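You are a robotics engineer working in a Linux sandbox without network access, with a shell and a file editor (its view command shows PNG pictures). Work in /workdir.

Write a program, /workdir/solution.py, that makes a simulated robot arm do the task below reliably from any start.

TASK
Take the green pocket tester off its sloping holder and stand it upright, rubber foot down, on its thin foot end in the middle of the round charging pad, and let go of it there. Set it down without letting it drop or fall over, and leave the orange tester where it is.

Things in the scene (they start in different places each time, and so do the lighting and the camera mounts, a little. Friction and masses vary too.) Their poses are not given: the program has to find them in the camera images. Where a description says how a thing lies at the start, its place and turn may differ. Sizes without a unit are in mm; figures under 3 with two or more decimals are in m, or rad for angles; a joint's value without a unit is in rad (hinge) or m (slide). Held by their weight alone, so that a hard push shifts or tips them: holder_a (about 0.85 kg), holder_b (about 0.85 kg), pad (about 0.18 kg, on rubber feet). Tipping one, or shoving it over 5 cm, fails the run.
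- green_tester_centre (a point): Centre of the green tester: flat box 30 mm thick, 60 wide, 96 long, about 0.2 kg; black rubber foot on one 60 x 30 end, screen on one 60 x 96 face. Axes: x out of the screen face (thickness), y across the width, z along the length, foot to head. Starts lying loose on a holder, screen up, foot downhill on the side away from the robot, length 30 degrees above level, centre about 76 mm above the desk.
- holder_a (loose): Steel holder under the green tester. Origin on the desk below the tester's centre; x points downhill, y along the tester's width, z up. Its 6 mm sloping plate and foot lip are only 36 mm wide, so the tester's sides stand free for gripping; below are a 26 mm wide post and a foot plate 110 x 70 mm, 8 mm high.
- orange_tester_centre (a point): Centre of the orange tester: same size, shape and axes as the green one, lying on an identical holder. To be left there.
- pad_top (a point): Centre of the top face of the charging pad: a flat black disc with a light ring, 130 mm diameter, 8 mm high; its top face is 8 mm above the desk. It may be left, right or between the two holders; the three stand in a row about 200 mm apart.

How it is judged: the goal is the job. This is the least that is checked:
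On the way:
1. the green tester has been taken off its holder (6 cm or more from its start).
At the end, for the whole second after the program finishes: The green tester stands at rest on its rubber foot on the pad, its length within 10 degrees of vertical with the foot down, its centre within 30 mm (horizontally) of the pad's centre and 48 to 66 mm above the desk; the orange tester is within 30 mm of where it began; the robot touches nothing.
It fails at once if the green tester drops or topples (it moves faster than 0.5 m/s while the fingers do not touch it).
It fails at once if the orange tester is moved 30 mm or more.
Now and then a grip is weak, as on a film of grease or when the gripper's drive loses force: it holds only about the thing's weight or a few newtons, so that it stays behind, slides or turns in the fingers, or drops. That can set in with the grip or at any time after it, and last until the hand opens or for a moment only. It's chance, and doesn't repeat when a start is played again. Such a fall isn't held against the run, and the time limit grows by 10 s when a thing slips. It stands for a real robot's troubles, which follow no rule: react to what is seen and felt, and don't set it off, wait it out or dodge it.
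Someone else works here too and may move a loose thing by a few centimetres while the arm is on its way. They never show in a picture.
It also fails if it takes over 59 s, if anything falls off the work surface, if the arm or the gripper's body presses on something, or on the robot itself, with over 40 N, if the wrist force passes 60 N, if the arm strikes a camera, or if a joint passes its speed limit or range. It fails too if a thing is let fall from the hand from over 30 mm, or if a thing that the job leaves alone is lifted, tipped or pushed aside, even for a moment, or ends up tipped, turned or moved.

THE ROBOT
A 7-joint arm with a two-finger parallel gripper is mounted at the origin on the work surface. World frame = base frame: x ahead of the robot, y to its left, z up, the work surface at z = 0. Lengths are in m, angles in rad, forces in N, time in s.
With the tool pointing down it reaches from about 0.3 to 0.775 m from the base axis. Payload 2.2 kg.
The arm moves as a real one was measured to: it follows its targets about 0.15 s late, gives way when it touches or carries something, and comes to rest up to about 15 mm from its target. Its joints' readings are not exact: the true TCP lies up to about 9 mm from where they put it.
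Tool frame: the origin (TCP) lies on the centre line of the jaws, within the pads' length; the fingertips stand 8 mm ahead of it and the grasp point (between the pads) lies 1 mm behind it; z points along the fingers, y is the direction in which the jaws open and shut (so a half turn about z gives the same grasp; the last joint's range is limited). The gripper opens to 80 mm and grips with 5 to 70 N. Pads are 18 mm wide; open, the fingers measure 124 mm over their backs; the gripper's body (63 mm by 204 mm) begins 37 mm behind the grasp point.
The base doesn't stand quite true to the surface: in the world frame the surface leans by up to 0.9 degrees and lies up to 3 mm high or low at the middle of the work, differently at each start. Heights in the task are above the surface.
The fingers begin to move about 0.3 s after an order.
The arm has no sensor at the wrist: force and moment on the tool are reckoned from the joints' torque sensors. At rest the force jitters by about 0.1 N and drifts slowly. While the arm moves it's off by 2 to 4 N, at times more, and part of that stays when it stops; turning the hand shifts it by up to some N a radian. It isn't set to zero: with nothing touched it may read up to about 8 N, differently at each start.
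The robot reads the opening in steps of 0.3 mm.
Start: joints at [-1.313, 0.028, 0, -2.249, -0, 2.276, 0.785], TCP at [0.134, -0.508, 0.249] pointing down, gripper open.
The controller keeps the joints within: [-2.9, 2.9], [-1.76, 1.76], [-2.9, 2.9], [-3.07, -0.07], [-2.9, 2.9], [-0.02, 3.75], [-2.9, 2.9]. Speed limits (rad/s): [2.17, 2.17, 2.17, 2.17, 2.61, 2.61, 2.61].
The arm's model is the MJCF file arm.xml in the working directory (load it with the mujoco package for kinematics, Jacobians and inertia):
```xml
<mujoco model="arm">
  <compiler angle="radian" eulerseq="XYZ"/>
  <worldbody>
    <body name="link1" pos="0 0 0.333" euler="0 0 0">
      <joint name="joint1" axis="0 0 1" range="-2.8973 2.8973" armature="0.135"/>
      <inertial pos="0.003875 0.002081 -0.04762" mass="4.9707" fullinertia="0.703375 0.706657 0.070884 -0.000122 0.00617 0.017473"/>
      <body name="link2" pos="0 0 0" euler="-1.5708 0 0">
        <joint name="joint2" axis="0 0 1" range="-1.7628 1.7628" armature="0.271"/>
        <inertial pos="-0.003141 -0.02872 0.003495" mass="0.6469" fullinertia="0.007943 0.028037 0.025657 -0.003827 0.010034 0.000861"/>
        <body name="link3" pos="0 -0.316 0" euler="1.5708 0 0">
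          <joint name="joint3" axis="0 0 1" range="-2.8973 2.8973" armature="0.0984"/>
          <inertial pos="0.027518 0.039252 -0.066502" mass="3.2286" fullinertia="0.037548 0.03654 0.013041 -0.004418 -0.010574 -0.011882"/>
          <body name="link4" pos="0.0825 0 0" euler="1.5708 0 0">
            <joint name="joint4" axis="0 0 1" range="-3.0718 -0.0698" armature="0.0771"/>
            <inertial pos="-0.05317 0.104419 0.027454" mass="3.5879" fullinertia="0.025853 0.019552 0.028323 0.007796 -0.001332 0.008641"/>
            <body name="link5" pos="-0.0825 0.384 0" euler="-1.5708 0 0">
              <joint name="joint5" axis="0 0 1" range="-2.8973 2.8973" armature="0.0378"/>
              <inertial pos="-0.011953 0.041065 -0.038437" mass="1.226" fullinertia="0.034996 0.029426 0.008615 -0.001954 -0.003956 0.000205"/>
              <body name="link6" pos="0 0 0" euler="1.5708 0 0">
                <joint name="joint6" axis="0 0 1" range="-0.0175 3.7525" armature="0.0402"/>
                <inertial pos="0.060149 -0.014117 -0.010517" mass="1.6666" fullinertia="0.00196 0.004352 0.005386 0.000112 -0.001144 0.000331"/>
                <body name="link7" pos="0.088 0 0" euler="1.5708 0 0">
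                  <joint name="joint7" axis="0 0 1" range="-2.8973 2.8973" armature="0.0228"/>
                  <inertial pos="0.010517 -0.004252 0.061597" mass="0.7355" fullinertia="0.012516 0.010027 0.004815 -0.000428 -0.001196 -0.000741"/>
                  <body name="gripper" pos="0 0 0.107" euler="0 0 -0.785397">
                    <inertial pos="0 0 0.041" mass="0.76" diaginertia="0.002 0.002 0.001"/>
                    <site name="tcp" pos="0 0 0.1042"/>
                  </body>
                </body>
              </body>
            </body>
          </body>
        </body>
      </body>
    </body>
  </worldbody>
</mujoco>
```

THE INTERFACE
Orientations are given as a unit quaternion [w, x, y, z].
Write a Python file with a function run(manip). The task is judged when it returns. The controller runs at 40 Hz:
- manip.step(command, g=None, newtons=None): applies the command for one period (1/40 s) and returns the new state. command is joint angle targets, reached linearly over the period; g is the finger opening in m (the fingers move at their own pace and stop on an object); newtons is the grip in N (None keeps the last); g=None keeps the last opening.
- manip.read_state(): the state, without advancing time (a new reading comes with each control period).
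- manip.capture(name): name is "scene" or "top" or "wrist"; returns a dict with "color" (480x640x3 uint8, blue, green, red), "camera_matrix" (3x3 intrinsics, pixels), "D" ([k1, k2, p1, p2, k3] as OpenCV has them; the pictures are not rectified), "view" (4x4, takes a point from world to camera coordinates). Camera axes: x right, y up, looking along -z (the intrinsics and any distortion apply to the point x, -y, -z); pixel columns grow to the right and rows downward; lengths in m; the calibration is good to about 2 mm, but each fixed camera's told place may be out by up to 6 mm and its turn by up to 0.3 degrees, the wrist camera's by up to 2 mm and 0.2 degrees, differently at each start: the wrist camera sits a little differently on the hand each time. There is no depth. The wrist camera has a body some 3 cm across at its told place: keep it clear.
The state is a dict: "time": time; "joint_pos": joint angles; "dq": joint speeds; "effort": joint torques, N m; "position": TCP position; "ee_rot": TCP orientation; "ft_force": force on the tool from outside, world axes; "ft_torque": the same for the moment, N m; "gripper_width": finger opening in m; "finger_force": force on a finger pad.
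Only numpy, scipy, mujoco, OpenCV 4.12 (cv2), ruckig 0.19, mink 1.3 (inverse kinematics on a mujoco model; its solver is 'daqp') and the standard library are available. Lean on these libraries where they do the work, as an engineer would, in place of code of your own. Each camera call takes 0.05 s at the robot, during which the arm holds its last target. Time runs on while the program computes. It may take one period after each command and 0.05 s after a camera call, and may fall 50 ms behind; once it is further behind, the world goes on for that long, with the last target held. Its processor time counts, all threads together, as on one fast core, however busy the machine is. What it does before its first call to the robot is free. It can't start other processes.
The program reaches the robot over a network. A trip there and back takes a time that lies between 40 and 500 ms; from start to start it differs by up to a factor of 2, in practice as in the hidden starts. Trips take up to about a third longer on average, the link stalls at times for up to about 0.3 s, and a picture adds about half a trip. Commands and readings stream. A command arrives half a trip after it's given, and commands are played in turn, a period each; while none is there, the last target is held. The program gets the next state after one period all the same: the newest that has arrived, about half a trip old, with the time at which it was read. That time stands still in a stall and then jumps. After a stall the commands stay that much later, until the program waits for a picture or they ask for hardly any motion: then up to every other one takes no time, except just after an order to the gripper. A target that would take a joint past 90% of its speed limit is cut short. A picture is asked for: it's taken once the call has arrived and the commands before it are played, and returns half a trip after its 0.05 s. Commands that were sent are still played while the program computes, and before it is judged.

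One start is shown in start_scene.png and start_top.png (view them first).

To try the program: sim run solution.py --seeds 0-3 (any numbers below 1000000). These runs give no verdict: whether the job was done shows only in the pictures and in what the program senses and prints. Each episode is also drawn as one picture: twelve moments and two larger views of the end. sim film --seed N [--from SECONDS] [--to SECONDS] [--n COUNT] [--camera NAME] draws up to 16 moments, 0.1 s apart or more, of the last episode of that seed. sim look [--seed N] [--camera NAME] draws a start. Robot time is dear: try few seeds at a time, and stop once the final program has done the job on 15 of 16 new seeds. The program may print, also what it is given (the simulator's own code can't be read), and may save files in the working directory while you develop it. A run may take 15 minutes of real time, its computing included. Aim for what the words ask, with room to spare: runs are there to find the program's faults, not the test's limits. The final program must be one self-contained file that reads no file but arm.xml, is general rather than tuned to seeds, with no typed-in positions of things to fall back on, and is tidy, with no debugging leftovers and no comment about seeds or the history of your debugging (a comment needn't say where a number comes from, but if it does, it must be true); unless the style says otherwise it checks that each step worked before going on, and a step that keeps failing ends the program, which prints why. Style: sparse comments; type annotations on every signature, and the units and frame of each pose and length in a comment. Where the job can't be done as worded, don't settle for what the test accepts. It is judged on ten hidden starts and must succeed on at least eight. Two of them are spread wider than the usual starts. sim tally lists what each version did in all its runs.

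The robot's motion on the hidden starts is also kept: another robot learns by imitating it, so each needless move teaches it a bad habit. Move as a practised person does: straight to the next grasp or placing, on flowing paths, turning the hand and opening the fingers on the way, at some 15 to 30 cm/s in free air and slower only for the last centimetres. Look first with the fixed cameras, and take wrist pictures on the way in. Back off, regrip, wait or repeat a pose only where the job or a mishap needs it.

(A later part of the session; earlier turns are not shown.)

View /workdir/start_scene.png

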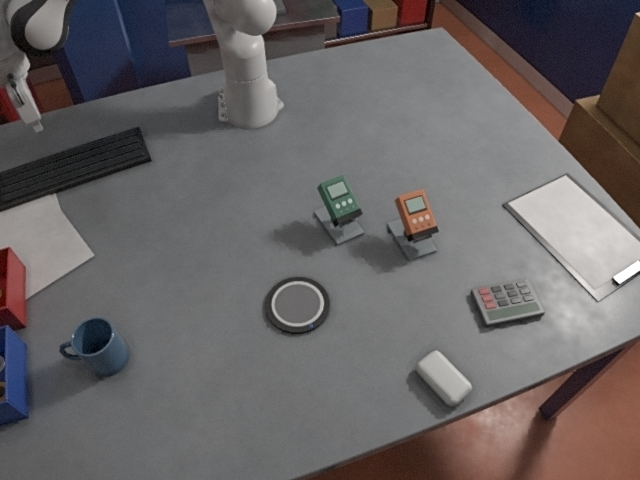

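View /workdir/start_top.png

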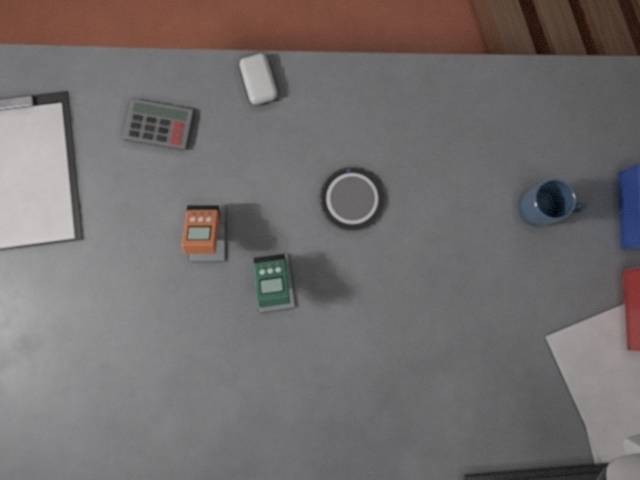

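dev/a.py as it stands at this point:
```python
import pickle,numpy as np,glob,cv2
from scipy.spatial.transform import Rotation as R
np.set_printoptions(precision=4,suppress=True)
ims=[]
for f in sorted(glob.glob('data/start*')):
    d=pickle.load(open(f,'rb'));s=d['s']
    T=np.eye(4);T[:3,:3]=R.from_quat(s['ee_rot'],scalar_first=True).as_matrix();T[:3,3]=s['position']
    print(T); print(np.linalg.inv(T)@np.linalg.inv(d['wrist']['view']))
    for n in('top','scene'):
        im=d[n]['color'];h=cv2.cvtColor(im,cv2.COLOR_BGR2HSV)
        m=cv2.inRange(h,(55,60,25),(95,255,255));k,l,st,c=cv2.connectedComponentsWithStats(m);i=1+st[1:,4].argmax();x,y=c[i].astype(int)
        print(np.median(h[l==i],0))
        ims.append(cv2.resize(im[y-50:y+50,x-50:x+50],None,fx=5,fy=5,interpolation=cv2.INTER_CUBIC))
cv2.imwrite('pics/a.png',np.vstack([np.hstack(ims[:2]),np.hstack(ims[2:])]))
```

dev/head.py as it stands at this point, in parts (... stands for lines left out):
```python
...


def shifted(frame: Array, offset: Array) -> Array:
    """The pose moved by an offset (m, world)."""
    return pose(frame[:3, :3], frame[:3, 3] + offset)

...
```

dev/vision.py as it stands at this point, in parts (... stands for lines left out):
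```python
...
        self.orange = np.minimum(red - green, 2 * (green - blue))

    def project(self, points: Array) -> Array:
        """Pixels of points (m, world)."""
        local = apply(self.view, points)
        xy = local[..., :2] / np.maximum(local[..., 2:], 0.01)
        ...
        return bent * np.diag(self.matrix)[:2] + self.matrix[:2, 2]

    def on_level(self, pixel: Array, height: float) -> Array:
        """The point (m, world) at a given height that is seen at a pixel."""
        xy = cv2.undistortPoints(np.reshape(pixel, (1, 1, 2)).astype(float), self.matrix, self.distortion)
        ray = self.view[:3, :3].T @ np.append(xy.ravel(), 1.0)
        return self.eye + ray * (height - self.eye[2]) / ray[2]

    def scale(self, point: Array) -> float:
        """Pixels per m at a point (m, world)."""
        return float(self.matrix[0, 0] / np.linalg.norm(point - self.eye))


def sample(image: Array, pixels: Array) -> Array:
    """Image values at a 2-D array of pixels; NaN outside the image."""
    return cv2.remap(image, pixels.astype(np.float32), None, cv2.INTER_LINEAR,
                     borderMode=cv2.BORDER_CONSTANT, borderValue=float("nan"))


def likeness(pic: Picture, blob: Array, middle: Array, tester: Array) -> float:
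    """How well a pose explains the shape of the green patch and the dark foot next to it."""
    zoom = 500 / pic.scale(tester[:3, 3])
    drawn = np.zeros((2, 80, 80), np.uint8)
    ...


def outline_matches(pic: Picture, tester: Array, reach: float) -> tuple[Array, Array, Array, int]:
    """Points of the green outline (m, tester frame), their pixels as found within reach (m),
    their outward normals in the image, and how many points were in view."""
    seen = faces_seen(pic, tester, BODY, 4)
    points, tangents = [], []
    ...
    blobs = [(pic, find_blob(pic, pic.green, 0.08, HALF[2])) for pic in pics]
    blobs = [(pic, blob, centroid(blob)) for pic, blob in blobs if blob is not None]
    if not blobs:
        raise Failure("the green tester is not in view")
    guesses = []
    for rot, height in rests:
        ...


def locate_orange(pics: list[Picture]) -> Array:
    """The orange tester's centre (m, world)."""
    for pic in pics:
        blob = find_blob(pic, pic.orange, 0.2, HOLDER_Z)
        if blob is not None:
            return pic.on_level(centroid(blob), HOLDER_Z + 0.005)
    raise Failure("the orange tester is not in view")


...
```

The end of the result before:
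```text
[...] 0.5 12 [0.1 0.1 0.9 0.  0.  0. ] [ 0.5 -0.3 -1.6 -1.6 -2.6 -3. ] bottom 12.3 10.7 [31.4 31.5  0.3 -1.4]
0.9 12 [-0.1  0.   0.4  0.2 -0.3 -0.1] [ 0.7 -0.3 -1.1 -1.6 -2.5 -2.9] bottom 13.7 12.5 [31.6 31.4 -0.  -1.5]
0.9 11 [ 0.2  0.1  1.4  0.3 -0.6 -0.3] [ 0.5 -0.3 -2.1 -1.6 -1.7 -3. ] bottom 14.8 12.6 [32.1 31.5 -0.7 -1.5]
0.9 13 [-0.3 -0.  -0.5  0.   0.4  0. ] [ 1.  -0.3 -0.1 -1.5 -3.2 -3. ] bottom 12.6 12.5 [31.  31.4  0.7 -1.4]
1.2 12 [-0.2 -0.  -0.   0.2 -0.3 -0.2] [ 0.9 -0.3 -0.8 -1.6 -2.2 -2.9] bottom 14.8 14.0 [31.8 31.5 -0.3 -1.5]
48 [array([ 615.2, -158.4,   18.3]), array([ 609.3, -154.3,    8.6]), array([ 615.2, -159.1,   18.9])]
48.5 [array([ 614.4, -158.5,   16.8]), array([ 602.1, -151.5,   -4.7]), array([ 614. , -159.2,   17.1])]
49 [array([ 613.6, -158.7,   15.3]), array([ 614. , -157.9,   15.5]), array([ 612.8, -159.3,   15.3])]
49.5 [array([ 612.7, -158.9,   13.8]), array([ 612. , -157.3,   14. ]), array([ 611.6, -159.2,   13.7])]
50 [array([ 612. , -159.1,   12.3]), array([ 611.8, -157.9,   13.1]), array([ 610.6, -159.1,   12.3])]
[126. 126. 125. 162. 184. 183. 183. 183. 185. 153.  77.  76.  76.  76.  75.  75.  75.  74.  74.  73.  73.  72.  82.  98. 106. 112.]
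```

```bash
cd /workdir; cat > solution.py <<'E'
"""Take the green tester off its holder and stand it on the charging pad.

The hand grips the tester's sides near its head, leaning so that the quarter turn
upright is shared between picking and placing. Fixed cameras give the layout; wrist
pictures give the last millimetres and show how the tester sits in the fingers.

Lengths are in m and angles in rad. A pose is a 4x4 matrix. Poses and points are in
the world (base) frame unless a comment names another.
"""
from __future__ import annotations

import itertools
from dataclasses import dataclass
from typing import Any, Callable, Iterator

import cv2
import mink
import mujoco
import numpy as np
import ruckig
from scipy.interpolate import BSpline, CubicSpline
from scipy.optimize import least_squares

Array = np.ndarray

UP = np.array([0.0, 0.0, 1.0])
HALF = np.array([0.015, 0.030, 0.048])  # m, tester frame: half its size
FOOT = 0.012  # m, length of the black foot
ROUNDING = 0.0011  # m, by which rounded edges shrink the green outline
SLOPE = np.radians(30)  # of the tester on its holder
HOLDER_Z = 0.076  # m above the desk: tester centre on its holder
PAD_Z = 0.008  # m above the desk: top face of the pad
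PAD_RADIUS = 0.065  # m
RING_RADIUS = 0.049  # m, to the middle of the pad's light ring

PERIOD = 0.025  # s
OPEN = 0.08  # m between the fingers
GRIP_FORCE = 45.0  # N
FREE_SPEED = 0.28  # m/s
STANDOFF = 0.075  # m along the tool axis, before gripping and after letting go
CARRY_Z = 0.18  # m above the desk: TCP while carrying
HOVER = 0.04  # m from the foot down to the pad, before setting down
PRESS = 0.004  # m that the hand aims below the pad's top
ATTEMPTS = 4


class Failure(Exception):
    """The job cannot go on."""


class Mishap(Exception):
    """A step went wrong and the hand is empty: look again and retry."""


# ---------------------------------------------------------------- geometry

def pose(rot: Array, pos: Array) -> Array:
    out = np.eye(4)
    out[:3, :3], out[:3, 3] = rot, pos
    return out


def turn(axis: str, angle: float) -> Array:
    return cv2.Rodrigues(angle * np.eye(3)["xyz".index(axis)])[0]


def shifted(frame: Array, offset: Array) -> Array:
    """The pose moved by an offset (m, world)."""
    return pose(frame[:3, :3], frame[:3, 3] + offset)


def backed(hand: Array, distance: float) -> Array:
    """The hand pose drawn back by a distance (m) along the fingers."""
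    return shifted(hand, -distance * hand[:3, 2])


def apply(frame: Array, points: Array) -> Array:
    return points @ frame[:3, :3].T + frame[:3, 3]


def tilt(axis: Array) -> float:
    return float(np.arccos(np.clip(axis[2], -1, 1)))


def azimuth(vector: Array) -> float:
    return float(np.arctan2(vector[1], vector[0]))


def wrap(angle: float) -> float:
    return (angle + np.pi) % (2 * np.pi) - np.pi


def lattice(low: Array, high: Array, counts: tuple[int, int, int] = (2, 2, 2)) -> Array:
    return np.array(list(itertools.product(*map(np.linspace, low, high, counts))))


def curve(controls: list[Array], count: int) -> Array:
    """Evenly spaced points of a smooth curve that rounds the corners of a polyline (m)."""
    degree = min(2, len(controls) - 1)
    knots = np.concatenate([[0] * degree, np.linspace(0, 1, len(controls) - degree + 1), [1] * degree])
    dense = BSpline(knots, np.array(controls), degree)(np.linspace(0, 1, 200))
    run_up = np.append(0, np.cumsum(np.linalg.norm(np.diff(dense, axis=0), axis=1) + 1e-9))
    return np.column_stack([np.interp(np.linspace(0, run_up[-1], count), run_up, axis) for axis in dense.T])


# ---------------------------------------------------------------- vision

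class Picture:
    def __init__(self, shot: dict[str, Any]) -> None:
        self.matrix = np.asarray(shot["camera_matrix"], float)
        self.distortion = np.asarray(shot["D"], float)
        self.view = np.diag([1.0, -1.0, -1.0, 1.0]) @ shot["view"]  # world to OpenCV camera frame, m
        self.eye = np.linalg.inv(self.view)[:3, 3]  # m, world
        colour = cv2.GaussianBlur(shot["color"], (0, 0), 0.8).astype(np.float32)
        channels = cv2.split(colour)
        self.grey = sum(channels) / 3
        # The grey desk fills most of any picture, so it gives the white balance.
        gain = np.median((self.grey[::8, ::8, None] + 1) / (colour[::8, ::8] + 1), axis=(0, 1))
        blue, green, red = (c * float(np.clip(k, 0.9, 1.1)) for c, k in zip(channels, gain))
        self.green = green - np.maximum(red, blue)
        self.chroma = green - 0.5 * (red + blue)
        self.orange = np.minimum(red - green, 2 * (green - blue))

    def project(self, points: Array) -> Array:
        """Pixels of points (m, world)."""
        local = apply(self.view, points)
        xy = local[..., :2] / np.maximum(local[..., 2:], 0.01)
        r2 = np.minimum(np.sum(xy * xy, axis=-1, keepdims=True), 1.5)
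        k1, k2, p1, p2, k3 = self.distortion
        bent = xy * (1 + r2 * (k1 + r2 * (k2 + r2 * k3)) + 2 * xy @ [[p2], [p1]]) + r2 * [p2, p1]
        return bent * np.diag(self.matrix)[:2] + self.matrix[:2, 2]

    def on_level(self, pixel: Array, height: float) -> Array:
        """The point (m, world) at a given height that is seen at a pixel."""
        xy = cv2.undistortPoints(np.reshape(pixel, (1, 1, 2)).astype(float), self.matrix, self.distortion)
        ray = self.view[:3, :3].T @ np.append(xy.ravel(), 1.0)
        return self.eye + ray * (height - self.eye[2]) / ray[2]

    def scale(self, point: Array) -> float:
        """Pixels per m at a point (m, world)."""
        return float(self.matrix[0, 0] / np.linalg.norm(point - self.eye))


def sample(image: Array, pixels: Array) -> Array:
    """Image values at a 2-D array of pixels; NaN outside the image."""
    return cv2.remap(image, pixels.astype(np.float32), None, cv2.INTER_LINEAR,
                     borderMode=cv2.BORDER_CONSTANT, borderValue=float("nan"))


def find_blob(pic: Picture, colour: Array, level: float, height: float) -> Array | None:
    """Filled mask of the most strongly coloured tester-sized patch within reach, at about a height (m)."""
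    mask = (colour > np.maximum(level * pic.grey, 5)).astype(np.uint8)
    mask = cv2.morphologyEx(mask, cv2.MORPH_OPEN, np.ones((2, 2), np.uint8))
    count, labels, stats, centres = cv2.connectedComponentsWithStats(mask)
    strength = np.bincount(labels.ravel(), colour.ravel(), count)
    for i in 1 + np.argsort(-strength[1:])[:12]:
        spot = pic.on_level(centres[i], height)
        area = stats[i, cv2.CC_STAT_AREA] / pic.scale(spot) ** 2  # m^2
        if spot[0] > 0.15 and abs(spot[1]) < 0.5 and np.hypot(*spot[:2]) < 0.85 and 6e-4 < area < 0.03:
            hull = cv2.convexHull(cv2.findNonZero((labels == i).astype(np.uint8)))
            return cv2.fillConvexPoly(np.zeros_like(mask), hull, 1)
    return None


def centroid(mask: Array) -> Array:
    moments = cv2.moments(mask, True)
    return np.array([moments["m10"], moments["m01"]]) / max(moments["m00"], 1)


def overlap(a: Array, b: Array) -> float:
    return np.count_nonzero(a & b) / max(np.count_nonzero(a | b), 1)


# Corners in m, tester frame. Faces run -x, +x, -y, +y, -z, +z.
BODY = lattice(-HALF + [ROUNDING, ROUNDING, FOOT], HALF - ROUNDING)
RUBBER = lattice(-HALF, HALF * [1, 1, -1] + FOOT * UP)
FACES = np.array([[0, 1, 3, 2], [4, 5, 7, 6], [0, 1, 5, 4], [2, 3, 7, 6], [0, 2, 6, 4], [1, 3, 7, 5]])
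NORMALS = np.kron(np.eye(3), [[-1.0], [1.0]])
EDGES = [(a, b, sorted(set(FACES[a]) & set(FACES[b])))
         for a, b in itertools.combinations(range(6), 2) if a // 2 != b // 2]

# Ways the tester can rest: its turn at zero heading, and its centre's height (m above the desk).
ON_HOLDER = (turn("y", SLOPE - np.pi / 2), HOLDER_Z)
ANY_REST = [ON_HOLDER, (turn("y", -np.pi / 2), HALF[0]), (turn("y", -np.pi / 2) @ turn("z", np.pi / 2), HALF[1]),
            (np.eye(3), HALF[2]), (turn("y", np.pi), HALF[2])]

# How far a guess may be off: about three axes (rad), then along them (m).
FREE = np.array([0.3, 0.3, 0.3, 0.02, 0.02, 0.02])
SEATED = np.array([0.008, 0.008, 0.3, 0.02, 0.02, 0.004])  # world axes
GRIPPED = np.array([0.01, 0.3, 0.01, 0.02, 0.002, 0.02])  # tool axes


def faces_seen(pic: Picture, tester: Array, corners: Array) -> Array:
    eye = tester[:3, :3].T @ (pic.eye - tester[:3, 3])  # m, tester frame
    seen = np.sum((eye - corners[FACES[:, 0]]) * NORMALS, axis=1) > 0
    seen[4 if corners is BODY else 5] = False  # where body and foot meet
    return seen


def render(pic: Picture, tester: Array, corners: Array, zoom: float, offset: Array, size: tuple[int, int]) -> Array:
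    """Mask of the body or the foot, drawn at zoom * pixel + offset."""
    mask = np.zeros(size, np.uint8)
    pixels = np.round(8 * (zoom * pic.project(apply(tester, corners)) + offset)).astype(np.int32)
    for face in FACES[faces_seen(pic, tester, corners)]:
        cv2.fillConvexPoly(mask, pixels[face], 1, shift=3)
    return mask


def likeness(pic: Picture, blob: Array, middle: Array, tester: Array) -> float:
    """How well a pose explains the shape of the green patch and the dark foot next to it."""
    zoom = 500 / pic.scale(tester[:3, 3])
    offset = 40 - zoom * pic.project(tester[:3, 3])
    body, foot = (render(pic, tester, corners, zoom, offset, (80, 80)) for corners in (BODY, RUBBER))
    warp = np.column_stack([zoom * np.eye(2), centroid(body) - zoom * middle])
    patch, grey = (cv2.warpAffine(image, warp, (80, 80), borderMode=cv2.BORDER_REPLICATE) for image in (blob, pic.grey))
    dark = np.sum(grey[foot > 0] < 0.6 * np.median(grey)) / (foot.sum() + 20)
    return overlap(body, patch) + 0.25 * float(dark)


def outline_matches(pic: Picture, tester: Array, reach: float) -> tuple[Array, Array, Array, int]:
    """Points of the green outline (m, tester frame), their pixels as found within reach (m),
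    their outward normals in the image, and how many points were in view."""
    seen = faces_seen(pic, tester, BODY)
    points, tangents = [], []
    for a, b, (i, j) in EDGES:
        if seen[a] != seen[b]:
            edge = BODY[j] - BODY[i]
            along = np.linspace(0.08, 0.92, int(np.linalg.norm(edge) / 0.003))
            points.append(BODY[i] + along[:, None] * edge)
            tangents.append(np.tile(0.01 * edge, (len(along), 1)))
    if not points:
        return np.zeros((0, 3)), np.zeros((0, 2)), np.zeros((0, 2)), 0
    points, tangents = np.vstack(points), np.vstack(tangents)
    pixels = pic.project(apply(tester, points))
    normals = (pic.project(apply(tester, points + tangents)) - pixels) @ [[0, 1], [-1, 0]]
    normals /= np.linalg.norm(normals, axis=1, keepdims=True) + 1e-9
    normals *= np.sign(np.sum(normals * (pixels - pixels.mean(axis=0)), axis=1))[:, None]
    span = int(np.clip(reach * pic.scale(tester[:3, 3]), 3, 90)) + 3
    offsets = np.arange(-span, span + 1.0)
    lines = pixels[:, None] + offsets[:, None] * normals[:, None]
    chroma, green, grey = (sample(image, lines) for image in (pic.chroma, pic.green, pic.grey))
    is_green = green > np.maximum(0.04 * grey, 3)
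    # A step down in colour with no green further out: the screen and keys make steps too.
    drop = np.nan_to_num(chroma[:, :-6] - chroma[:, 6:])
    green_beyond = np.cumsum(is_green[:, ::-1], axis=1)[:, ::-1][:, 6:] > 2
    drop[~is_green[:, :-6] | green_beyond] = 0
    rows, best = np.arange(len(points)), drop.argmax(axis=1)
    window = chroma[rows[:, None], best[:, None] + np.arange(7)]
    found = (drop[rows, best] > 4) & np.isfinite(window).all(axis=1)
    share = np.clip((window - window[:, -1:]) / np.maximum(drop[rows, best], 1)[:, None], 0, 1)
    matched = pixels + (offsets[best] + share.sum(axis=1) - 0.5)[:, None] * normals
    return points[found], matched[found], normals[found], int(np.isfinite(grey[:, span]).sum())


def fit_tester(pics: list[Picture], guess: Array, spread: Array, axes: Array = np.eye(3)) -> tuple[Array, float]:
    """The tester's pose fitted to its outline, and the share of the outline that agrees.

    spread refers to the columns of axes. With several cameras, each gets an image
    offset that takes up its calibration error.
    """
    slack = 0.006 if len(pics) > 1 else 1e-6  # m
    scales = [pic.scale(guess[:3, 3]) for pic in pics]
    sigma = np.concatenate([spread, slack * np.repeat(scales, 2)])

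    def unpack(x: Array) -> tuple[Array, Array]:
        x = x * sigma
        rot = cv2.Rodrigues(axes @ x[:3])[0] @ guess[:3, :3]
        return pose(rot, guess[:3, 3] + axes @ x[3:6]), x[6:].reshape(-1, 2)

    def misses(x: Array) -> Array:
        tester, offsets = unpack(x)
        return np.concatenate([np.sum((pic.project(apply(tester, points)) + offset - pixels) * normals, axis=1)
                               for pic, offset, (points, pixels, normals, _) in zip(pics, offsets, matches)])

    def residuals(x: Array, soft: float) -> Array:
        miss = misses(x)
        return np.concatenate([0.5 * soft * np.sign(miss) * np.sqrt(np.log1p((miss / soft) ** 2)), x])

    x = np.zeros(len(sigma))
    for reach in (0.02, 0.008, 0.003):  # m
        tester, offsets = unpack(x)
        matches = [outline_matches(pic, shifted(tester, pic.view[:2, :3].T @ offset / scale), reach)
                   for pic, offset, scale in zip(pics, offsets, scales)]
        soft = max(1.0, 0.15 * reach * max(scales))  # pixels
        x = least_squares(residuals, x, args=(soft,), method="lm", x_scale=1.0, xtol=1e-3, ftol=1e-3, max_nfev=120).x
    agree = np.abs(misses(x)) < max(2.0, 0.0005 * max(scales))
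    return unpack(x)[0], float(agree.sum() / max(sum(match[3] for match in matches), 25))


def locate_tester(pics: list[Picture], rests: list[tuple[Array, float]], spread: Array) -> tuple[Array, float] | None:
    """The green tester's pose and fit, found without an earlier guess."""
    blobs = [(pic, find_blob(pic, pic.green, 0.07, HALF[2])) for pic in pics]
    blobs = [(pic, blob, centroid(blob)) for pic, blob in blobs if blob is not None]
    if not blobs:
        return None

    def score(tester: Array) -> float:
        return float(np.mean([likeness(*blob, tester) for blob in blobs]))

    fits = []
    for rot, height in rests:
        spot = np.mean([pic.on_level(middle, height) for pic, _, middle in blobs], axis=0)
        turns = [turn("z", heading) @ rot for heading in np.radians(np.arange(0, 360, 15))]
        guess = max((pose(r, spot - 0.5 * FOOT * r[:, 2]) for r in turns), key=score)
        fits.append(fit_tester([blob[0] for blob in blobs], guess, spread))
    return max(fits, key=lambda fit: fit[1] + 2 * score(fit[0]))


def track_tester(pic: Picture, guess: Array, others: Iterator[Array], spread: Array, axes: Array) -> tuple[Array, float]:
    """The tester's pose and fit in a close picture: near the guess, or else near one of the other poses."""
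    fits = [fit_tester([pic], guess, spread, axes)]
    blob = find_blob(pic, pic.green, 0.07, guess[2, 3]) if fits[0][1] < 0.9 else None
    if blob is None:
        return fits[0]
    patch = blob[::5, ::5]

    def score(tester: Array) -> float:
        return overlap(render(pic, tester, BODY, 0.2, np.zeros(2), patch.shape), patch)

    fits += [fit_tester([pic], other, spread, axes) for other in sorted(others, key=score)[-3:]]
    return max(fits, key=lambda fit: fit[1] + score(fit[0]))


def locate_orange(pics: list[Picture]) -> Array:
    """The orange tester's centre (m, world)."""
    blobs = [(pic, find_blob(pic, pic.orange, 0.2, HOLDER_Z)) for pic in pics]
    spots = [pic.on_level(centroid(blob), HOLDER_Z + 0.005) for pic, blob in blobs if blob is not None]
    if not spots:
        raise Failure("the orange tester is not in view")
    return np.mean(spots, axis=0) if np.ptp(spots, axis=0).max() < 0.04 else spots[0]


def fit_ring(pic: Picture, centre: Array, level: float) -> tuple[Array, float]:
    """Refine the ring's centre (m, world), expected at a height level (m); also the share of it seen."""
    angles = np.linspace(0, 2 * np.pi, 120, endpoint=False)
    spokes = np.column_stack([np.cos(angles), np.sin(angles), 0 * angles])
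    radii = RING_RADIUS + 0.0005 * np.arange(-18, 19)
    profile = sample(pic.grey, pic.project(centre + spokes[:, None] * radii[:, None]))
    inner, outer, peak = profile[:, :4].mean(axis=1), profile[:, -4:].mean(axis=1), profile.max(axis=1)
    found = (peak > 1.1 * inner) & (peak > 1.3 * outer) & (inner > outer)
    if found.sum() < 15:
        return centre, 0.0
    weight = np.maximum(profile - ((peak + inner) / 2)[:, None], 0)[found]
    points = centre + spokes[found] * (weight @ radii / weight.sum(axis=1))[:, None]

    def misses(c: Array) -> Array:
        """Distance (mm) from the ring of the points, slid along their rays to the height of c."""
        slid = pic.eye + (points - pic.eye) * (c[2] - pic.eye[2]) / (centre[2] - pic.eye[2])
        return 1000 * (np.linalg.norm(slid - c, axis=1) - RING_RADIUS)

    trust = 100 if pic.scale(centre) > 1500 else 1e5  # only from close by does the ring's size tell its height
    fit = least_squares(lambda c: np.append(misses(c), trust * (c[2] - level)), centre,
                        loss="soft_l1", f_scale=0.5, xtol=1e-5)
    return fit.x, float(np.sum(np.abs(misses(fit.x)) < 1.5) / len(angles))


def locate_pad(pic: Picture, near: Array, within: float) -> tuple[Array, float]:
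    """The centre of the pad's top within a distance (m) of a point (m, world), and the share of its ring seen."""
    cell = 0.002  # m
    half = int(PAD_RADIUS / cell)
    ticks = cell * np.arange(-int(within / cell) - half, int(within / cell) + half + 1)
    grid = near + np.stack([*np.meshgrid(ticks, ticks), np.zeros((len(ticks),) * 2)], axis=-1)
    plan = np.log(np.nan_to_num(sample(pic.grey, pic.project(grid)), nan=255.0) + 10)
    lines = np.minimum(cv2.morphologyEx(plan, cv2.MORPH_TOPHAT, np.ones((7, 7), np.uint8)), 0.3)
    off_ring = np.abs(cell * np.hypot(*np.mgrid[-half:half + 1, -half:half + 1]) - RING_RADIUS)
    ring, beside = off_ring < 0.003, (off_ring > 0.005) & (off_ring < 0.012)
    score = cv2.filter2D(lines, -1, ring / ring.sum() - beside / beside.sum())[half:-half, half:-half]
    centre, share = grid[half:-half, half:-half][np.unravel_index(score.argmax(), score.shape)], 0.0
    for _ in range(3):
        centre, share = fit_ring(pic, centre, near[2])
    return centre, share if abs(centre[2] - PAD_Z) < 0.025 else 0.0


# ---------------------------------------------------------------- arm

class Kinematics:
    def __init__(self) -> None:
        self.model = mujoco.MjModel.from_xml_path("arm.xml")
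        self.model.jnt_range[:] += [0.06, -0.06]
        self.data = mujoco.MjData(self.model)
        self.config = mink.Configuration(self.model)
        self.reach = mink.FrameTask("tcp", "site", position_cost=1.0, orientation_cost=0.3, lm_damping=0.5)
        self.posture = mink.PostureTask(self.model, cost=0.006 * np.array([1, 0.3, 1.2, 0.3, 0.8, 0.3, 0.5]))
        self.limits = [mink.ConfigurationLimit(self.model)]

    def forward(self, joints: Array) -> Array:
        self.data.qpos[:] = joints
        mujoco.mj_kinematics(self.model, self.data)
        return pose(self.data.site_xmat[0].reshape(3, 3), self.data.site_xpos[0])

    def solve(self, hand: Array, seed: Array, rest: Array | None = None) -> Array:
        """Joints as near as can be to a hand pose, drawn towards a rest posture or else to the seed."""
        self.config.update(np.clip(seed, *self.model.jnt_range.T))
        self.reach.set_target(mink.SE3.from_matrix(hand))
        for _ in range(20):
            self.posture.set_target(self.config.q if rest is None else rest)
            step = mink.solve_ik(self.config, [self.reach, self.posture], 1.0, "daqp", damping=1e-6, limits=self.limits)
            self.config.integrate_inplace(step, min(1.0, 0.5 / (np.abs(step).max() + 1e-9)))
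            if np.abs(step).max() < 0.004:
                break
        return self.config.q

    def exact(self, hand: Array, seed: Array) -> Array | None:
        joints = self.solve(hand, seed)
        error = np.abs(self.forward(joints) - hand)
        return joints if error[:3, 3].max() < 0.001 and error.max() < 0.01 else None

    def natural(self, hand: Array) -> Array | None:
        """Joints for a hand pose with the elbow up and the wrist little twisted."""
        facing = azimuth(hand[:3, 3])
        twist = wrap(np.pi / 4 + facing - azimuth(np.cross(UP, hand[:3, 1])))
        rest = np.array([facing, 0.3, 0.0, -2.1, 0.0, 2.4, twist])
        return self.exact(hand, self.solve(hand, rest, rest))

    def strain(self, joints: Array) -> float:
        """Cost of a posture that is twisted, stretched or near a joint limit."""
        low, high = self.model.jnt_range.T
        cramped = np.maximum(0, 0.3 - np.minimum(joints - low, high - joints)).sum()
        return float(0.5 * (joints[2] ** 2 + joints[4] ** 2) + 8 * cramped + 3 * max(0, joints[3] + 1.3))

    def path(self, start: Array, vias: list[Array], end: Array, straight: float = 0.0, done: float = 1.0) -> Array:
        """Joint samples that take the TCP round via points (m, world).

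        The hand keeps its turn over the first straight m and has turned by the share done of the way.
        """
        controls = [self.forward(start)[:3, 3], *vias, self.forward(end)[:3, 3]]
        length = np.linalg.norm(np.diff(curve(controls, 30), axis=0), axis=1).sum()
        points = curve(controls, int(np.clip(length / 0.02, 8, 24)))
        begin = min(straight / (length + 1e-9), 0.3)
        shares = np.clip((np.linspace(0, 1, len(points)) - begin) / (done - begin), 0, 1)
        shares = 0.5 * shares + 0.5 * shares ** 2 * (3 - 2 * shares)
        samples = [start]
        for point, share, step in zip(points[1:-1], shares[1:], np.diff(shares)):
            blend = start + share * (end - start)
            samples.append(self.solve(pose(self.forward(blend)[:3, :3], point), samples[-1] + step * (end - start)))
        # Spread whatever self-motion is left over along the whole path.
        left = end - self.solve(self.forward(end), samples[-1] + (1 - shares[-2]) * (end - start))
        for i in range(1, len(samples)):
            samples[i] = self.solve(self.forward(samples[i]), samples[i] + left * i / len(samples))
        return np.array([*samples, end])


class Arm:
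    def __init__(self, manip: Any, kin: Kinematics) -> None:
        self.manip, self.kin = manip, kin
        self.state = manip.read_state()
        self.joints = np.array(self.state["joint_pos"])  # where the arm is meant to be
        self.sag = np.zeros(7)  # command minus reading, at rest
        self.opening = OPEN  # m

    @property
    def hand(self) -> Array:
        """TCP pose by the joints' readings."""
        return self.kin.forward(self.state["joint_pos"])

    @property
    def force(self) -> Array:
        return np.array(self.state["ft_force"])

    @property
    def width(self) -> float:
        return float(self.state["gripper_width"])

    def step(self) -> None:
        self.state = self.manip.step(self.joints + self.sag, self.opening, GRIP_FORCE)

    def wait(self, seconds: float, until: Callable[[], bool] = lambda: False) -> bool:
        for _ in range(round(seconds / PERIOD)):
            if until():
                return True
            self.step()
        return until()

    def picture(self, camera: str) -> Picture:
        shot = self.manip.capture(camera)
        self.state = self.manip.read_state()
        return Picture(shot)

    def look(self, touching: bool = False) -> Picture:
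        """A wrist picture at the end of a move. In free air it also measures the arm's sag."""
        self.wait(0.1)
        pic = self.picture("wrist")
        self.wait(1.0, lambda: np.abs(self.state["dq"]).max() < 0.03)
        if not touching:
            command = self.joints + self.sag
            self.joints = np.array(self.state["joint_pos"])
            self.sag = command - self.joints
        return pic

    def follow(self, samples: Array, speed: float, arrive: float | None = None,
               abort: Callable[[], bool] = lambda: False, opening: float | None = None) -> bool:
        """Run through joint samples at speed, slowing to arrive (both m/s); False if aborted.

        An opening (m) is ordered so that the fingers start just as the arm comes to rest.
        """
        spline = CubicSpline(np.linspace(0, 1, len(samples)), samples)
        shares = np.linspace(0, 1, 80)
        joints = spline(shares)
        hands = np.array([self.kin.forward(q) for q in joints])
        travel = np.linalg.norm(np.diff(hands[:, :3, 3], axis=0), axis=1)  # m
        turning = np.linalg.norm(np.diff(hands[:, :3, :3], axis=0), axis=(1, 2)) / np.sqrt(2)
        allowed = np.minimum(speed, (arrive or speed) + 3.0 * (travel.sum() - np.cumsum(travel)))
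        paces = [travel / allowed, turning / 1.1, np.abs(np.diff(joints, axis=0)).max(axis=1) / 1.2]
        clock = np.append(0, np.cumsum(np.linalg.norm(paces, 4, axis=0) + 1e-6))  # s at full pace

        otg, now, out = ruckig.Ruckig(1, PERIOD), ruckig.InputParameter(1), ruckig.OutputParameter(1)
        now.current_position, now.target_position = [0.0], [clock[-1]]
        now.max_velocity, now.max_acceleration, now.max_jerk = [1.0], [3.0], [12.0]
        aborted, result = False, ruckig.Result.Working
        while result == ruckig.Result.Working:
            result = otg.update(now, out)
            out.pass_to_input(now)
            self.joints = spline(np.interp(out.new_position[0], clock, shares))
            if opening is not None and not aborted and out.trajectory.duration - out.time < 0.15:
                self.opening = opening
            self.step()
            if not aborted and abort():
                aborted = True
                now.control_interface = ruckig.ControlInterface.Velocity
                now.max_acceleration, now.max_jerk = [5.0], [50.0]
        return not aborted

    def path_to(self, hand: Array, vias: list[Array] | None = None, done: float = 1.0) -> Array:
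        """A short path to a hand pose, round via points (m, world)."""
        end = self.kin.exact(hand, self.joints)
        if end is None:
            raise Failure(f"the hand cannot reach {hand[:3, 3].round(3)}")
        return self.kin.path(self.joints, vias or [], end, done=done)


# ---------------------------------------------------------------- planning

# Points on the hand in m, tool frame.
PALM = lattice([-0.0315, -0.102, -0.10], [0.0315, 0.102, -0.038], (3, 11, 3))
CAMERA = lattice([0.053, -0.035, -0.10], [0.083, -0.005, -0.07])
PALM_DEPTH = 0.026  # m that the tester may reach from the TCP towards the palm

# The holder as boxes (low corner, high corner) in m: plate and lip in the tester frame, post and foot in its own.
PLATE = [([-0.021, -0.018, -0.054], [-0.015, 0.018, 0.048]), ([-0.021, -0.018, -0.054], [0.0, 0.018, -0.048])]
STAND = [([-0.02, -0.013, 0.0], [0.01, 0.013, 0.055]), ([-0.055, -0.035, 0.0], [0.055, 0.035, 0.008])]


@dataclass
class Layout:
    seat: Array  # pose of the green tester as it lay on its holder
    orange: Array  # m, world: centre of the orange tester
    pad: Array  # m, world: centre of the pad's top

    def clearance(self, points: Array) -> float:
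        """Least distance (m) from points (m, world) to the green tester's holder or the orange one with its tester."""
        gaps = [np.maximum(np.linalg.norm(points[:, :2] - self.orange[:2], axis=1) - 0.055, points[:, 2] - 0.115)]
        base = pose(turn("z", azimuth(self.seat[:3, 0])), self.seat[:3, 3] - HOLDER_Z * UP)
        for frame, boxes in ((self.seat, PLATE), (base, STAND)):
            local = apply(np.linalg.inv(frame), points)
            gaps += [np.maximum(low - local, local - high).max(axis=1) for low, high in boxes]
        return float(np.min(gaps))

    def crowding(self, hand: Array, opening: float) -> float:
        """Cost of a hand pose that comes close to things or to the desk; opening in m."""
        finger = np.vstack([lattice([-0.009, opening / 2, -0.01], [0.009, opening / 2 + 0.01, 0.008]),
                            lattice([-0.011, opening / 2, -0.038], [0.011, opening / 2 + 0.022, -0.02])])
        fingers = apply(hand, np.vstack([finger, finger * [1, -1, 1]]))
        body = apply(hand, np.vstack([PALM, CAMERA]))
        shortfalls = [0.03 - self.clearance(body), 0.012 - self.clearance(fingers),
                      0.025 - body[:, 2].min(), 2 * (0.005 - fingers[:, 2].min())]
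        return float(np.sum((np.maximum(shortfalls, 0) / 0.012) ** 2))


@dataclass
class Grasp:
    grip: Array  # hand pose in the tester frame, m
    width: float  # m between the closed fingers
    ready: Array  # joints at the standoff

    @property
    def opening(self) -> float:
        return min(OPEN, self.width + 0.025)


def upright(pad: Array, heading: float, gap: float) -> Array:
    """Pose of the tester standing with its foot a gap (m) above the pad's centre (m, world)."""
    return pose(turn("z", heading), pad + (HALF[2] + gap) * UP)


def plan_hover(kin: Kinematics, layout: Layout, grip: Array, start: Array) -> tuple[float, Array] | None:
    """Cost and joints of the best pose for holding the tester upright over the pad.

    grip is the hand pose in the tester frame; start the joints that the arm comes from.
    """
    jaws = azimuth(kin.forward(start)[:3, 1])
    square = azimuth(layout.pad) - np.pi / 2  # heading of the jaws with the wrist untwisted
    options = []
    for twist in np.radians(np.arange(-180, 180, 15)):
        heading = square + twist - azimuth(grip[:3, 1])
        crowding = layout.crowding(upright(layout.pad, heading, 0.0) @ grip, OPEN)
        options.append((crowding + 0.5 * abs(twist) + 0.4 * abs(wrap(square + twist - jaws)), crowding, heading))
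    plans = []
    for _, crowding, heading in sorted(options)[:14]:
        joints = kin.natural(upright(layout.pad, heading, HOVER) @ grip)
        away = backed(upright(layout.pad, heading, 0.0) @ grip, STANDOFF + 0.02)
        if joints is not None and kin.exact(away, joints) is not None:
            plans.append((crowding + kin.strain(joints) + 0.3 * float(np.linalg.norm(joints - start)), joints))
            if kin.strain(joints) < 0.6 or len(plans) == 4:
                break
    return min(plans, key=lambda plan: plan[0], default=None)


def plan_grasp(kin: Kinematics, layout: Layout, tester: Array) -> Grasp:
    """The easiest grip near the head with which the tester can be both taken and stood up."""
    options = []
    for quarter, lean in itertools.product(range(4), np.radians([-55, -45, -30, -15, 15, 25, 35, 45, 55])):
        depth, width = (HALF[1], 2 * HALF[0]) if quarter % 2 else (HALF[0], 2 * HALF[1])
        centred = pose(turn("z", quarter * np.pi / 2) @ turn("y", lean) @ turn("x", np.pi), 0.02 * UP)
        grip = backed(centred, depth * abs(np.sin(lean)) + (HALF[2] - 0.02) * np.cos(lean) - PALM_DEPTH)
        hand = tester @ grip
        if tilt(-hand[:3, 2]) < np.radians(58) and abs(hand[2, 1]) < 0.7:
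            crowding = sum(layout.crowding(backed(hand, d), min(OPEN, width + 0.025)) for d in (0.0, 0.03))
            # With a positive lean the wrist camera sees the held tester well.
            options.append((crowding + abs(lean - 0.55) + 2 * abs(hand[2, 1]), grip, width))
    best_cost, best = np.inf, None
    for cost, grip, width in sorted(options, key=lambda option: option[0]):
        if cost + 0.5 > min(best_cost, 12.0):
            break
        ready = kin.natural(backed(tester @ grip, STANDOFF))
        closed = None if ready is None else kin.exact(tester @ grip, ready)
        hover = None if closed is None else plan_hover(kin, layout, grip, closed)
        if hover is not None and cost + kin.strain(closed) + hover[0] < best_cost:
            best_cost, best = cost + kin.strain(closed) + hover[0], Grasp(grip, width, ready)
    if best is None:
        raise Failure("there is no clear grip from which the tester can be stood up")
    return best


def carry_vias(layout: Layout, start: Array, end: Array) -> list[Array]:
    """Via points for the TCP between two points (m, world): up, past the orange tester, and down."""
    rise, fall = np.append(start[:2], max(CARRY_Z, start[2])), np.append(end[:2], max(CARRY_Z - 0.01, end[2]))
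    middle = (rise + fall) / 2
    side = np.cross(UP, fall - rise) / (np.linalg.norm(fall - rise) + 1e-9)
    room = min(0.115, *(np.linalg.norm((p - layout.orange)[:2]) - 0.005 for p in (start, end)))  # m
    farthest = max(0.6, np.hypot(*start[:2]), np.hypot(*end[:2])) + 0.005  # m from the base
    for bow in sorted(np.arange(-0.22, 0.221, 0.02), key=abs):
        vias = [rise, middle + bow * side, fall]
        points = curve([start, *vias, end], 40)[:, :2]
        radii = np.linalg.norm(points, axis=1)
        if np.linalg.norm(points - layout.orange[:2], axis=1).min() > room and 0.35 < radii.min() and radii.max() < farthest:
            return vias
    return [point + 0.05 * UP for point in (rise, middle, fall)]


def transit_vias(start: Array, end: Array) -> list[Array]:
    """Via points for the empty hand between two points (m, world): above the things, in an arc round the base."""
    middle = (start + end) / 2
    middle[:2] *= max(1.0, min(np.hypot(*start[:2]), np.hypot(*end[:2])) / np.hypot(*middle[:2]))
    middle[2] = max(middle[2], end[2] + 0.04)
    if end[2] > 0.14 or np.linalg.norm((end - start)[:2]) < 0.05:
        return [middle]
    return [np.append(middle[:2], max(middle[2], CARRY_Z)), np.append(end[:2], CARRY_Z)]


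# ---------------------------------------------------------------- the job

class Job:
    def __init__(self, manip: Any) -> None:
        self.kin = Kinematics()
        self.arm = Arm(manip, self.kin)
        pics = [self.arm.picture("top"), self.arm.picture("scene")]
        found = locate_tester(pics, [ON_HOLDER], SEATED)
        if found is None:
            raise Failure("the green tester is not in view")
        self.tester = found[0]  # latest pose of the green tester
        self.on_holder = True
        pads = [locate_pad(pic, np.array([0.5, 0.0, PAD_Z]), 0.42) for pic in pics]
        pads = [centre for centre, share in pads if share > 0.6]
        if not pads:
            raise Failure("the pad is not in view")
        self.layout = Layout(self.tester, locate_orange(pics), np.mean(pads, axis=0))

    def perform(self) -> None:
        for attempt in range(ATTEMPTS):
            try:
                if attempt:
                    self.find_again()
                grasp = self.approach()
                grip = self.take(grasp)
                self.carry(grip)
                self.set_down(grip)
                self.let_go()
                return
            except Mishap as mishap:
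                print(f"{self.arm.state['time']:.1f} s: {mishap}")
        raise Failure(f"{ATTEMPTS} attempts went wrong")

    def travel(self, end: Array) -> None:
        start, goal = (self.kin.forward(q)[:3, 3] for q in (self.arm.joints, end))
        self.arm.follow(self.kin.path(self.arm.joints, transit_vias(start, goal), end), FREE_SPEED)

    def see_resting(self, pic: Picture) -> bool:
        """Update the pose of the resting tester, which may have been moved, from a wrist picture."""
        moved = (pose(turn("z", angle) @ self.tester[:3, :3], self.tester[:3, 3] + offset)
                 for angle in (-0.25, 0.0, 0.25) for offset in lattice([-0.06, -0.06, 0], [0.06, 0.06, 0], (9, 9, 1)))
        tester, quality = track_tester(pic, self.tester, moved, FREE, np.eye(3))
        if quality > 0.6:
            self.tester = tester
        return quality > 0.6

    def see_held(self, pic: Picture, grip: Array) -> Array | None:
        """The hand's pose in the tester frame (m) from a wrist picture; it may have slid or turned from grip."""
        hand, held = self.arm.hand, np.linalg.inv(grip)
        slipped = (hand @ pose(turn("y", angle), np.zeros(3)) @ held @ pose(np.eye(3), slide)
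                   for angle in np.radians(np.arange(-90, 91, 10))
                   for slide in lattice([-0.012, 0, -0.03], [0.012, 0, 0.01], (3, 1, 5)))
        tester, quality = track_tester(pic, hand @ held, slipped, GRIPPED, hand[:3, :3])
        if quality < 0.6:
            return None
        self.tester = tester
        return np.linalg.inv(tester) @ hand

    def see_pad(self, pic: Picture) -> bool:
        pad, share = locate_pad(pic, self.layout.pad, 0.07)
        if share > 0.17:
            self.layout.pad = pad
        return share > 0.17

    def approach(self) -> Grasp:
        """Go to the standoff and find the tester from there."""
        grasp = plan_grasp(self.kin, self.layout, self.tester)
        self.arm.opening = grasp.opening
        for _ in range(3):
            self.travel(grasp.ready)
            expected = self.tester
            if not self.see_resting(self.arm.look()):
                raise Mishap("the tester is not where it was seen")
            if self.on_holder:
                self.layout.seat = self.tester
            change = np.abs(self.tester - expected)
            if change[:3, 3].max() < 0.045 and change.max() < 0.35 and \
                    self.kin.exact(self.tester @ grasp.grip, self.arm.joints) is not None:
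                return grasp
            grasp = plan_grasp(self.kin, self.layout, self.tester)
            self.arm.opening = grasp.opening
        raise Mishap("the tester does not stay in place")

    def take(self, grasp: Grasp) -> Array:
        """Close the fingers on the tester; returns the hand's pose in the tester frame (m)."""
        arm, hand, rest = self.arm, self.tester @ grasp.grip, self.arm.force
        vias = [backed(hand, share * STANDOFF)[:3, 3] for share in (0.8, 0.4)]
        if arm.follow(arm.path_to(hand, vias, done=0.7), 0.15, 0.04, lambda: np.linalg.norm(arm.force - rest) > 14, 0.0):
            arm.wait(0.2)
            pic = arm.look(touching=True)
            arm.wait(1.2, lambda: arm.state["finger_force"] > 0.6 * GRIP_FORCE)
            grip = self.see_held(pic, grasp.grip)
            if abs(arm.width - grasp.width) > 0.005:
                trouble = "the fingers missed the tester"
            elif arm.state["finger_force"] < 0.3 * GRIP_FORCE:
                trouble = "the grip is weak"
            elif grip is not None and np.linalg.norm(grip[:3, 3] - grasp.grip[:3, 3]) > 0.012:
                trouble = "the tester sits badly in the fingers"
            else:
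                return grasp.grip if grip is None else grip
        else:
            trouble = "the hand bumped into something"
        if arm.opening != grasp.opening:
            arm.opening = grasp.opening
            arm.wait(1.5, lambda: arm.width > grasp.opening - 0.01)
        arm.follow(arm.path_to(backed(hand, STANDOFF)), 0.15)
        raise Mishap(trouble)

    def lost(self) -> bool:
        return self.arm.width < 0.02

    def move_held(self, path: Array, speed: float, arrive: float | None = None) -> None:
        def watch() -> bool:
            if self.arm.state["finger_force"] > 0 and not self.lost():
                self.tester = shifted(self.tester, self.arm.hand[:3, 3] - self.tester[:3, 3])
            return self.lost()

        if not self.arm.follow(path, speed, arrive, watch):
            raise Mishap("the tester slipped out of the fingers")

    def hover_joints(self, grip: Array) -> Array:
        plan = plan_hover(self.kin, self.layout, grip, self.arm.joints)
        if plan is None:
            raise Failure("the tester cannot be held upright over the pad")
        return plan[1]

    def carry(self, grip: Array) -> None:
        end = self.hover_joints(grip)
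        vias = carry_vias(self.layout, *(self.kin.forward(q)[:3, 3] for q in (self.arm.joints, end)))
        self.move_held(self.kin.path(self.arm.joints, vias, end, straight=0.04, done=0.95), FREE_SPEED)

    def check_held(self, pic: Picture, grip: Array) -> Array:
        seen = None if self.lost() else self.see_held(pic, grip)
        if seen is None and self.arm.wait(0.6, self.lost):
            raise Mishap("the tester slipped out of the fingers")
        if seen is None:
            self.tester = self.arm.hand @ np.linalg.inv(grip)
        return grip if seen is None else seen

    def set_down(self, grip: Array) -> None:
        """From the hover, lower the tester until it stands square on the middle of the pad."""
        arm = self.arm
        for _ in range(4):
            pic = arm.look()
            grip = self.check_held(pic, grip)
            if not self.see_pad(pic) and not self.see_pad(arm.picture("scene")):
                raise Failure("the pad is no longer in view")
            stand = upright(self.layout.pad, azimuth(self.tester[:3, 1]) - np.pi / 2, -PRESS) @ grip
            if tilt(self.tester[:3, 2]) < np.radians(15) and self.kin.exact(stand, arm.joints) is not None:
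                rest = arm.force
                vias = [stand[:3, 3] + share * HOVER * UP for share in (0.8, 0.4)]
                self.move_held(arm.path_to(stand, vias, done=0.7), 0.12, 0.02)
                pic = arm.look(touching=True)
                grip = self.check_held(pic, grip)
                self.see_pad(pic)
                centred = np.linalg.norm((self.tester[:3, 3] - self.layout.pad)[:2]) < 0.012
                if centred and tilt(self.tester[:3, 2]) < np.radians(5) and self.touches_pad(rest):
                    return
            end = self.hover_joints(grip)
            start, goal = (self.kin.forward(q)[:3, 3] for q in (arm.joints, end))
            self.move_held(self.kin.path(arm.joints, [np.append(start[:2], max(start[2], goal[2]))], end, 0.015), 0.15)
        raise Failure("the tester does not come to stand square on the pad")

    def touches_pad(self, rest: Array) -> bool:
        """Whether the pad bears the tester, feeling further down if need be; rest is the force (N) in free air."""
        arm = self.arm
        gap = self.tester[2, 3] - HALF[2] - self.layout.pad[2]  # m
        for _ in range(4):
            push = arm.force[2] - rest[2]
            if push > 6 or (push > 2.5 and gap < 0.004) or gap < -0.006:
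                return True
            before = arm.hand[2, 3]
            self.move_held(arm.path_to(shifted(self.kin.forward(arm.joints), -(max(gap, 0) + 0.003) * UP)), 0.02)
            arm.look(touching=True)
            gap -= before - arm.hand[2, 3]
        return False

    def let_go(self) -> None:
        arm, held = self.arm, self.arm.width
        arm.opening = OPEN
        if not arm.wait(2.0, lambda: arm.width > held + 0.006):
            raise Failure("the fingers do not open")
        arm.follow(arm.path_to(backed(self.kin.forward(arm.joints), STANDOFF + PRESS)), 0.18)
        pic = arm.look()
        if not self.see_resting(pic):
            raise Mishap("the tester is not where it was set down")
        self.see_pad(pic)
        off, lean = np.linalg.norm((self.tester[:3, 3] - self.layout.pad)[:2]), tilt(self.tester[:3, 2])
        if off > 0.02 or lean > np.radians(10):
            raise Mishap("the tester did not stay upright on the middle of the pad")
        print(f"The tester stands on the pad, {1000 * off:.0f} mm from its centre, leaning {np.degrees(lean):.1f} degrees.")

    def find_again(self) -> None:
        """Look down on where the tester was last, with the wrist and scene cameras."""
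        arm = self.arm
        arm.opening = OPEN
        for _ in range(3):
            facing = turn("z", azimuth(self.tester[:3, 3]))
            radius = np.clip(np.hypot(*self.tester[:2, 3]) - 0.05, 0.38, 0.65)
            joints = self.kin.natural(pose(facing @ turn("y", -0.3) @ turn("x", np.pi), facing @ [radius, 0, 0.24]))
            if joints is None:
                raise Failure("the tester is out of reach")
            self.travel(joints)
            found = locate_tester([arm.look(), arm.picture("scene")], ANY_REST, FREE)
            if found is None:
                found = locate_tester([arm.picture("top")], ANY_REST, FREE)
            if found is None:
                break
            self.tester, quality = found
            if quality > 0.6:
                self.on_holder = abs(self.tester[2, 3] - HOLDER_Z) < 0.015 and abs(self.tester[2, 2] - np.sin(SLOPE)) < 0.1
                return
        raise Failure("the green tester cannot be found again")


def run(manip: Any) -> None:
    cv2.setNumThreads(1)
    try:
        Job(manip).perform()
    except Failure as failure:
        print(f"Stopped: {failure}.")
E
cat > dev/plan.py <<'E'
import sys,time;sys.path.insert(0,'.')
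from solution import *
np.set_printoptions(precision=2,suppress=True,linewidth=170)
K=Kinematics();rng=np.random.default_rng(0);q0=np.array([-1.313,0.028,0,-2.249,0,2.276,0.785])
TP=lattice(-HALF,HALF,(3,7,9))
class M:
    def __init__(s): s.q=[q0]
    def read_state(s): return {'joint_pos':s.q[-1]}
    def step(s,c,g,n): s.q.append(c); return s.read_state()
def stats(m,i):
    q=np.array(m.q[i:]);p=np.array([K.forward(x)[:3,3] for x in q]);v=np.diff(p,axis=0)*40
    return 'T %.1f v %.2f a %.1f dq %.2f ddq %.1f'%(len(q)/40,np.linalg.norm(v,axis=1).max(),np.linalg.norm(np.diff(v,axis=0)*40,axis=1).max(),np.abs(np.diff(q,axis=0)).max()*40,np.abs(np.diff(q,2,axis=0)).max()*1600)
if __name__=='__main__':
  for it in range(int(sys.argv[1])):
    ys=rng.permutation([-.2,0,.2])+rng.uniform(-.03,.03,3)+rng.uniform(-.05,.05);xs=rng.uniform(.42,.68,3)
    T=pose(turn('z',rng.uniform(-.6,.6))@ON_HOLDER[0],[xs[0],ys[0],HOLDER_Z]);L=Layout(T,np.array([xs[1],ys[1],.08]),np.array([xs[2],ys[2],PAD_Z]))
    t=time.time()
    try: g=plan_grasp(K,L,T)
    except Failure as e: print('FAIL',xs,ys,e);continue
    t1=time.time()-t;m=M();A=Arm(m,K)
    t=time.time();p=K.path(q0,transit_vias(K.forward(q0)[:3,3],K.forward(g.ready)[:3,3]),g.ready);t2=time.time()-t
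    A.follow(p,FREE_SPEED);s1=stats(m,0);A.follow(A.path_to(T@g.grip),.15,.04);qg=A.joints;i=len(m.q)
    t=time.time();e=plan_hover(K,L,g.grip,qg)[1];vias=carry_vias(L,K.forward(qg)[:3,3],K.forward(e)[:3,3]);p=K.path(qg,vias,e,.04,.95);t3=time.time()-t
    A.follow(p,FREE_SPEED)
    H=[K.forward(q) for q in m.q[i:]];cl=min(L.clearance(apply(h@np.linalg.inv(g.grip),TP)) for h in H if np.linalg.norm(h[:3,3]-H[0][:3,3])>.03)
    print(xs,ys,'lean %d'%round(np.degrees(tilt(-g.grip[:3,2]))),'cpu %.2f %.2f %.2f'%(t1,t2,t3),s1,'|',stats(m,i),'cl %.3f z %.2f'%(cl,vias[1][2]),'\n      ',qg,e)
E
OMP_NUM_THREADS=1 python dev/plan.py 30
```

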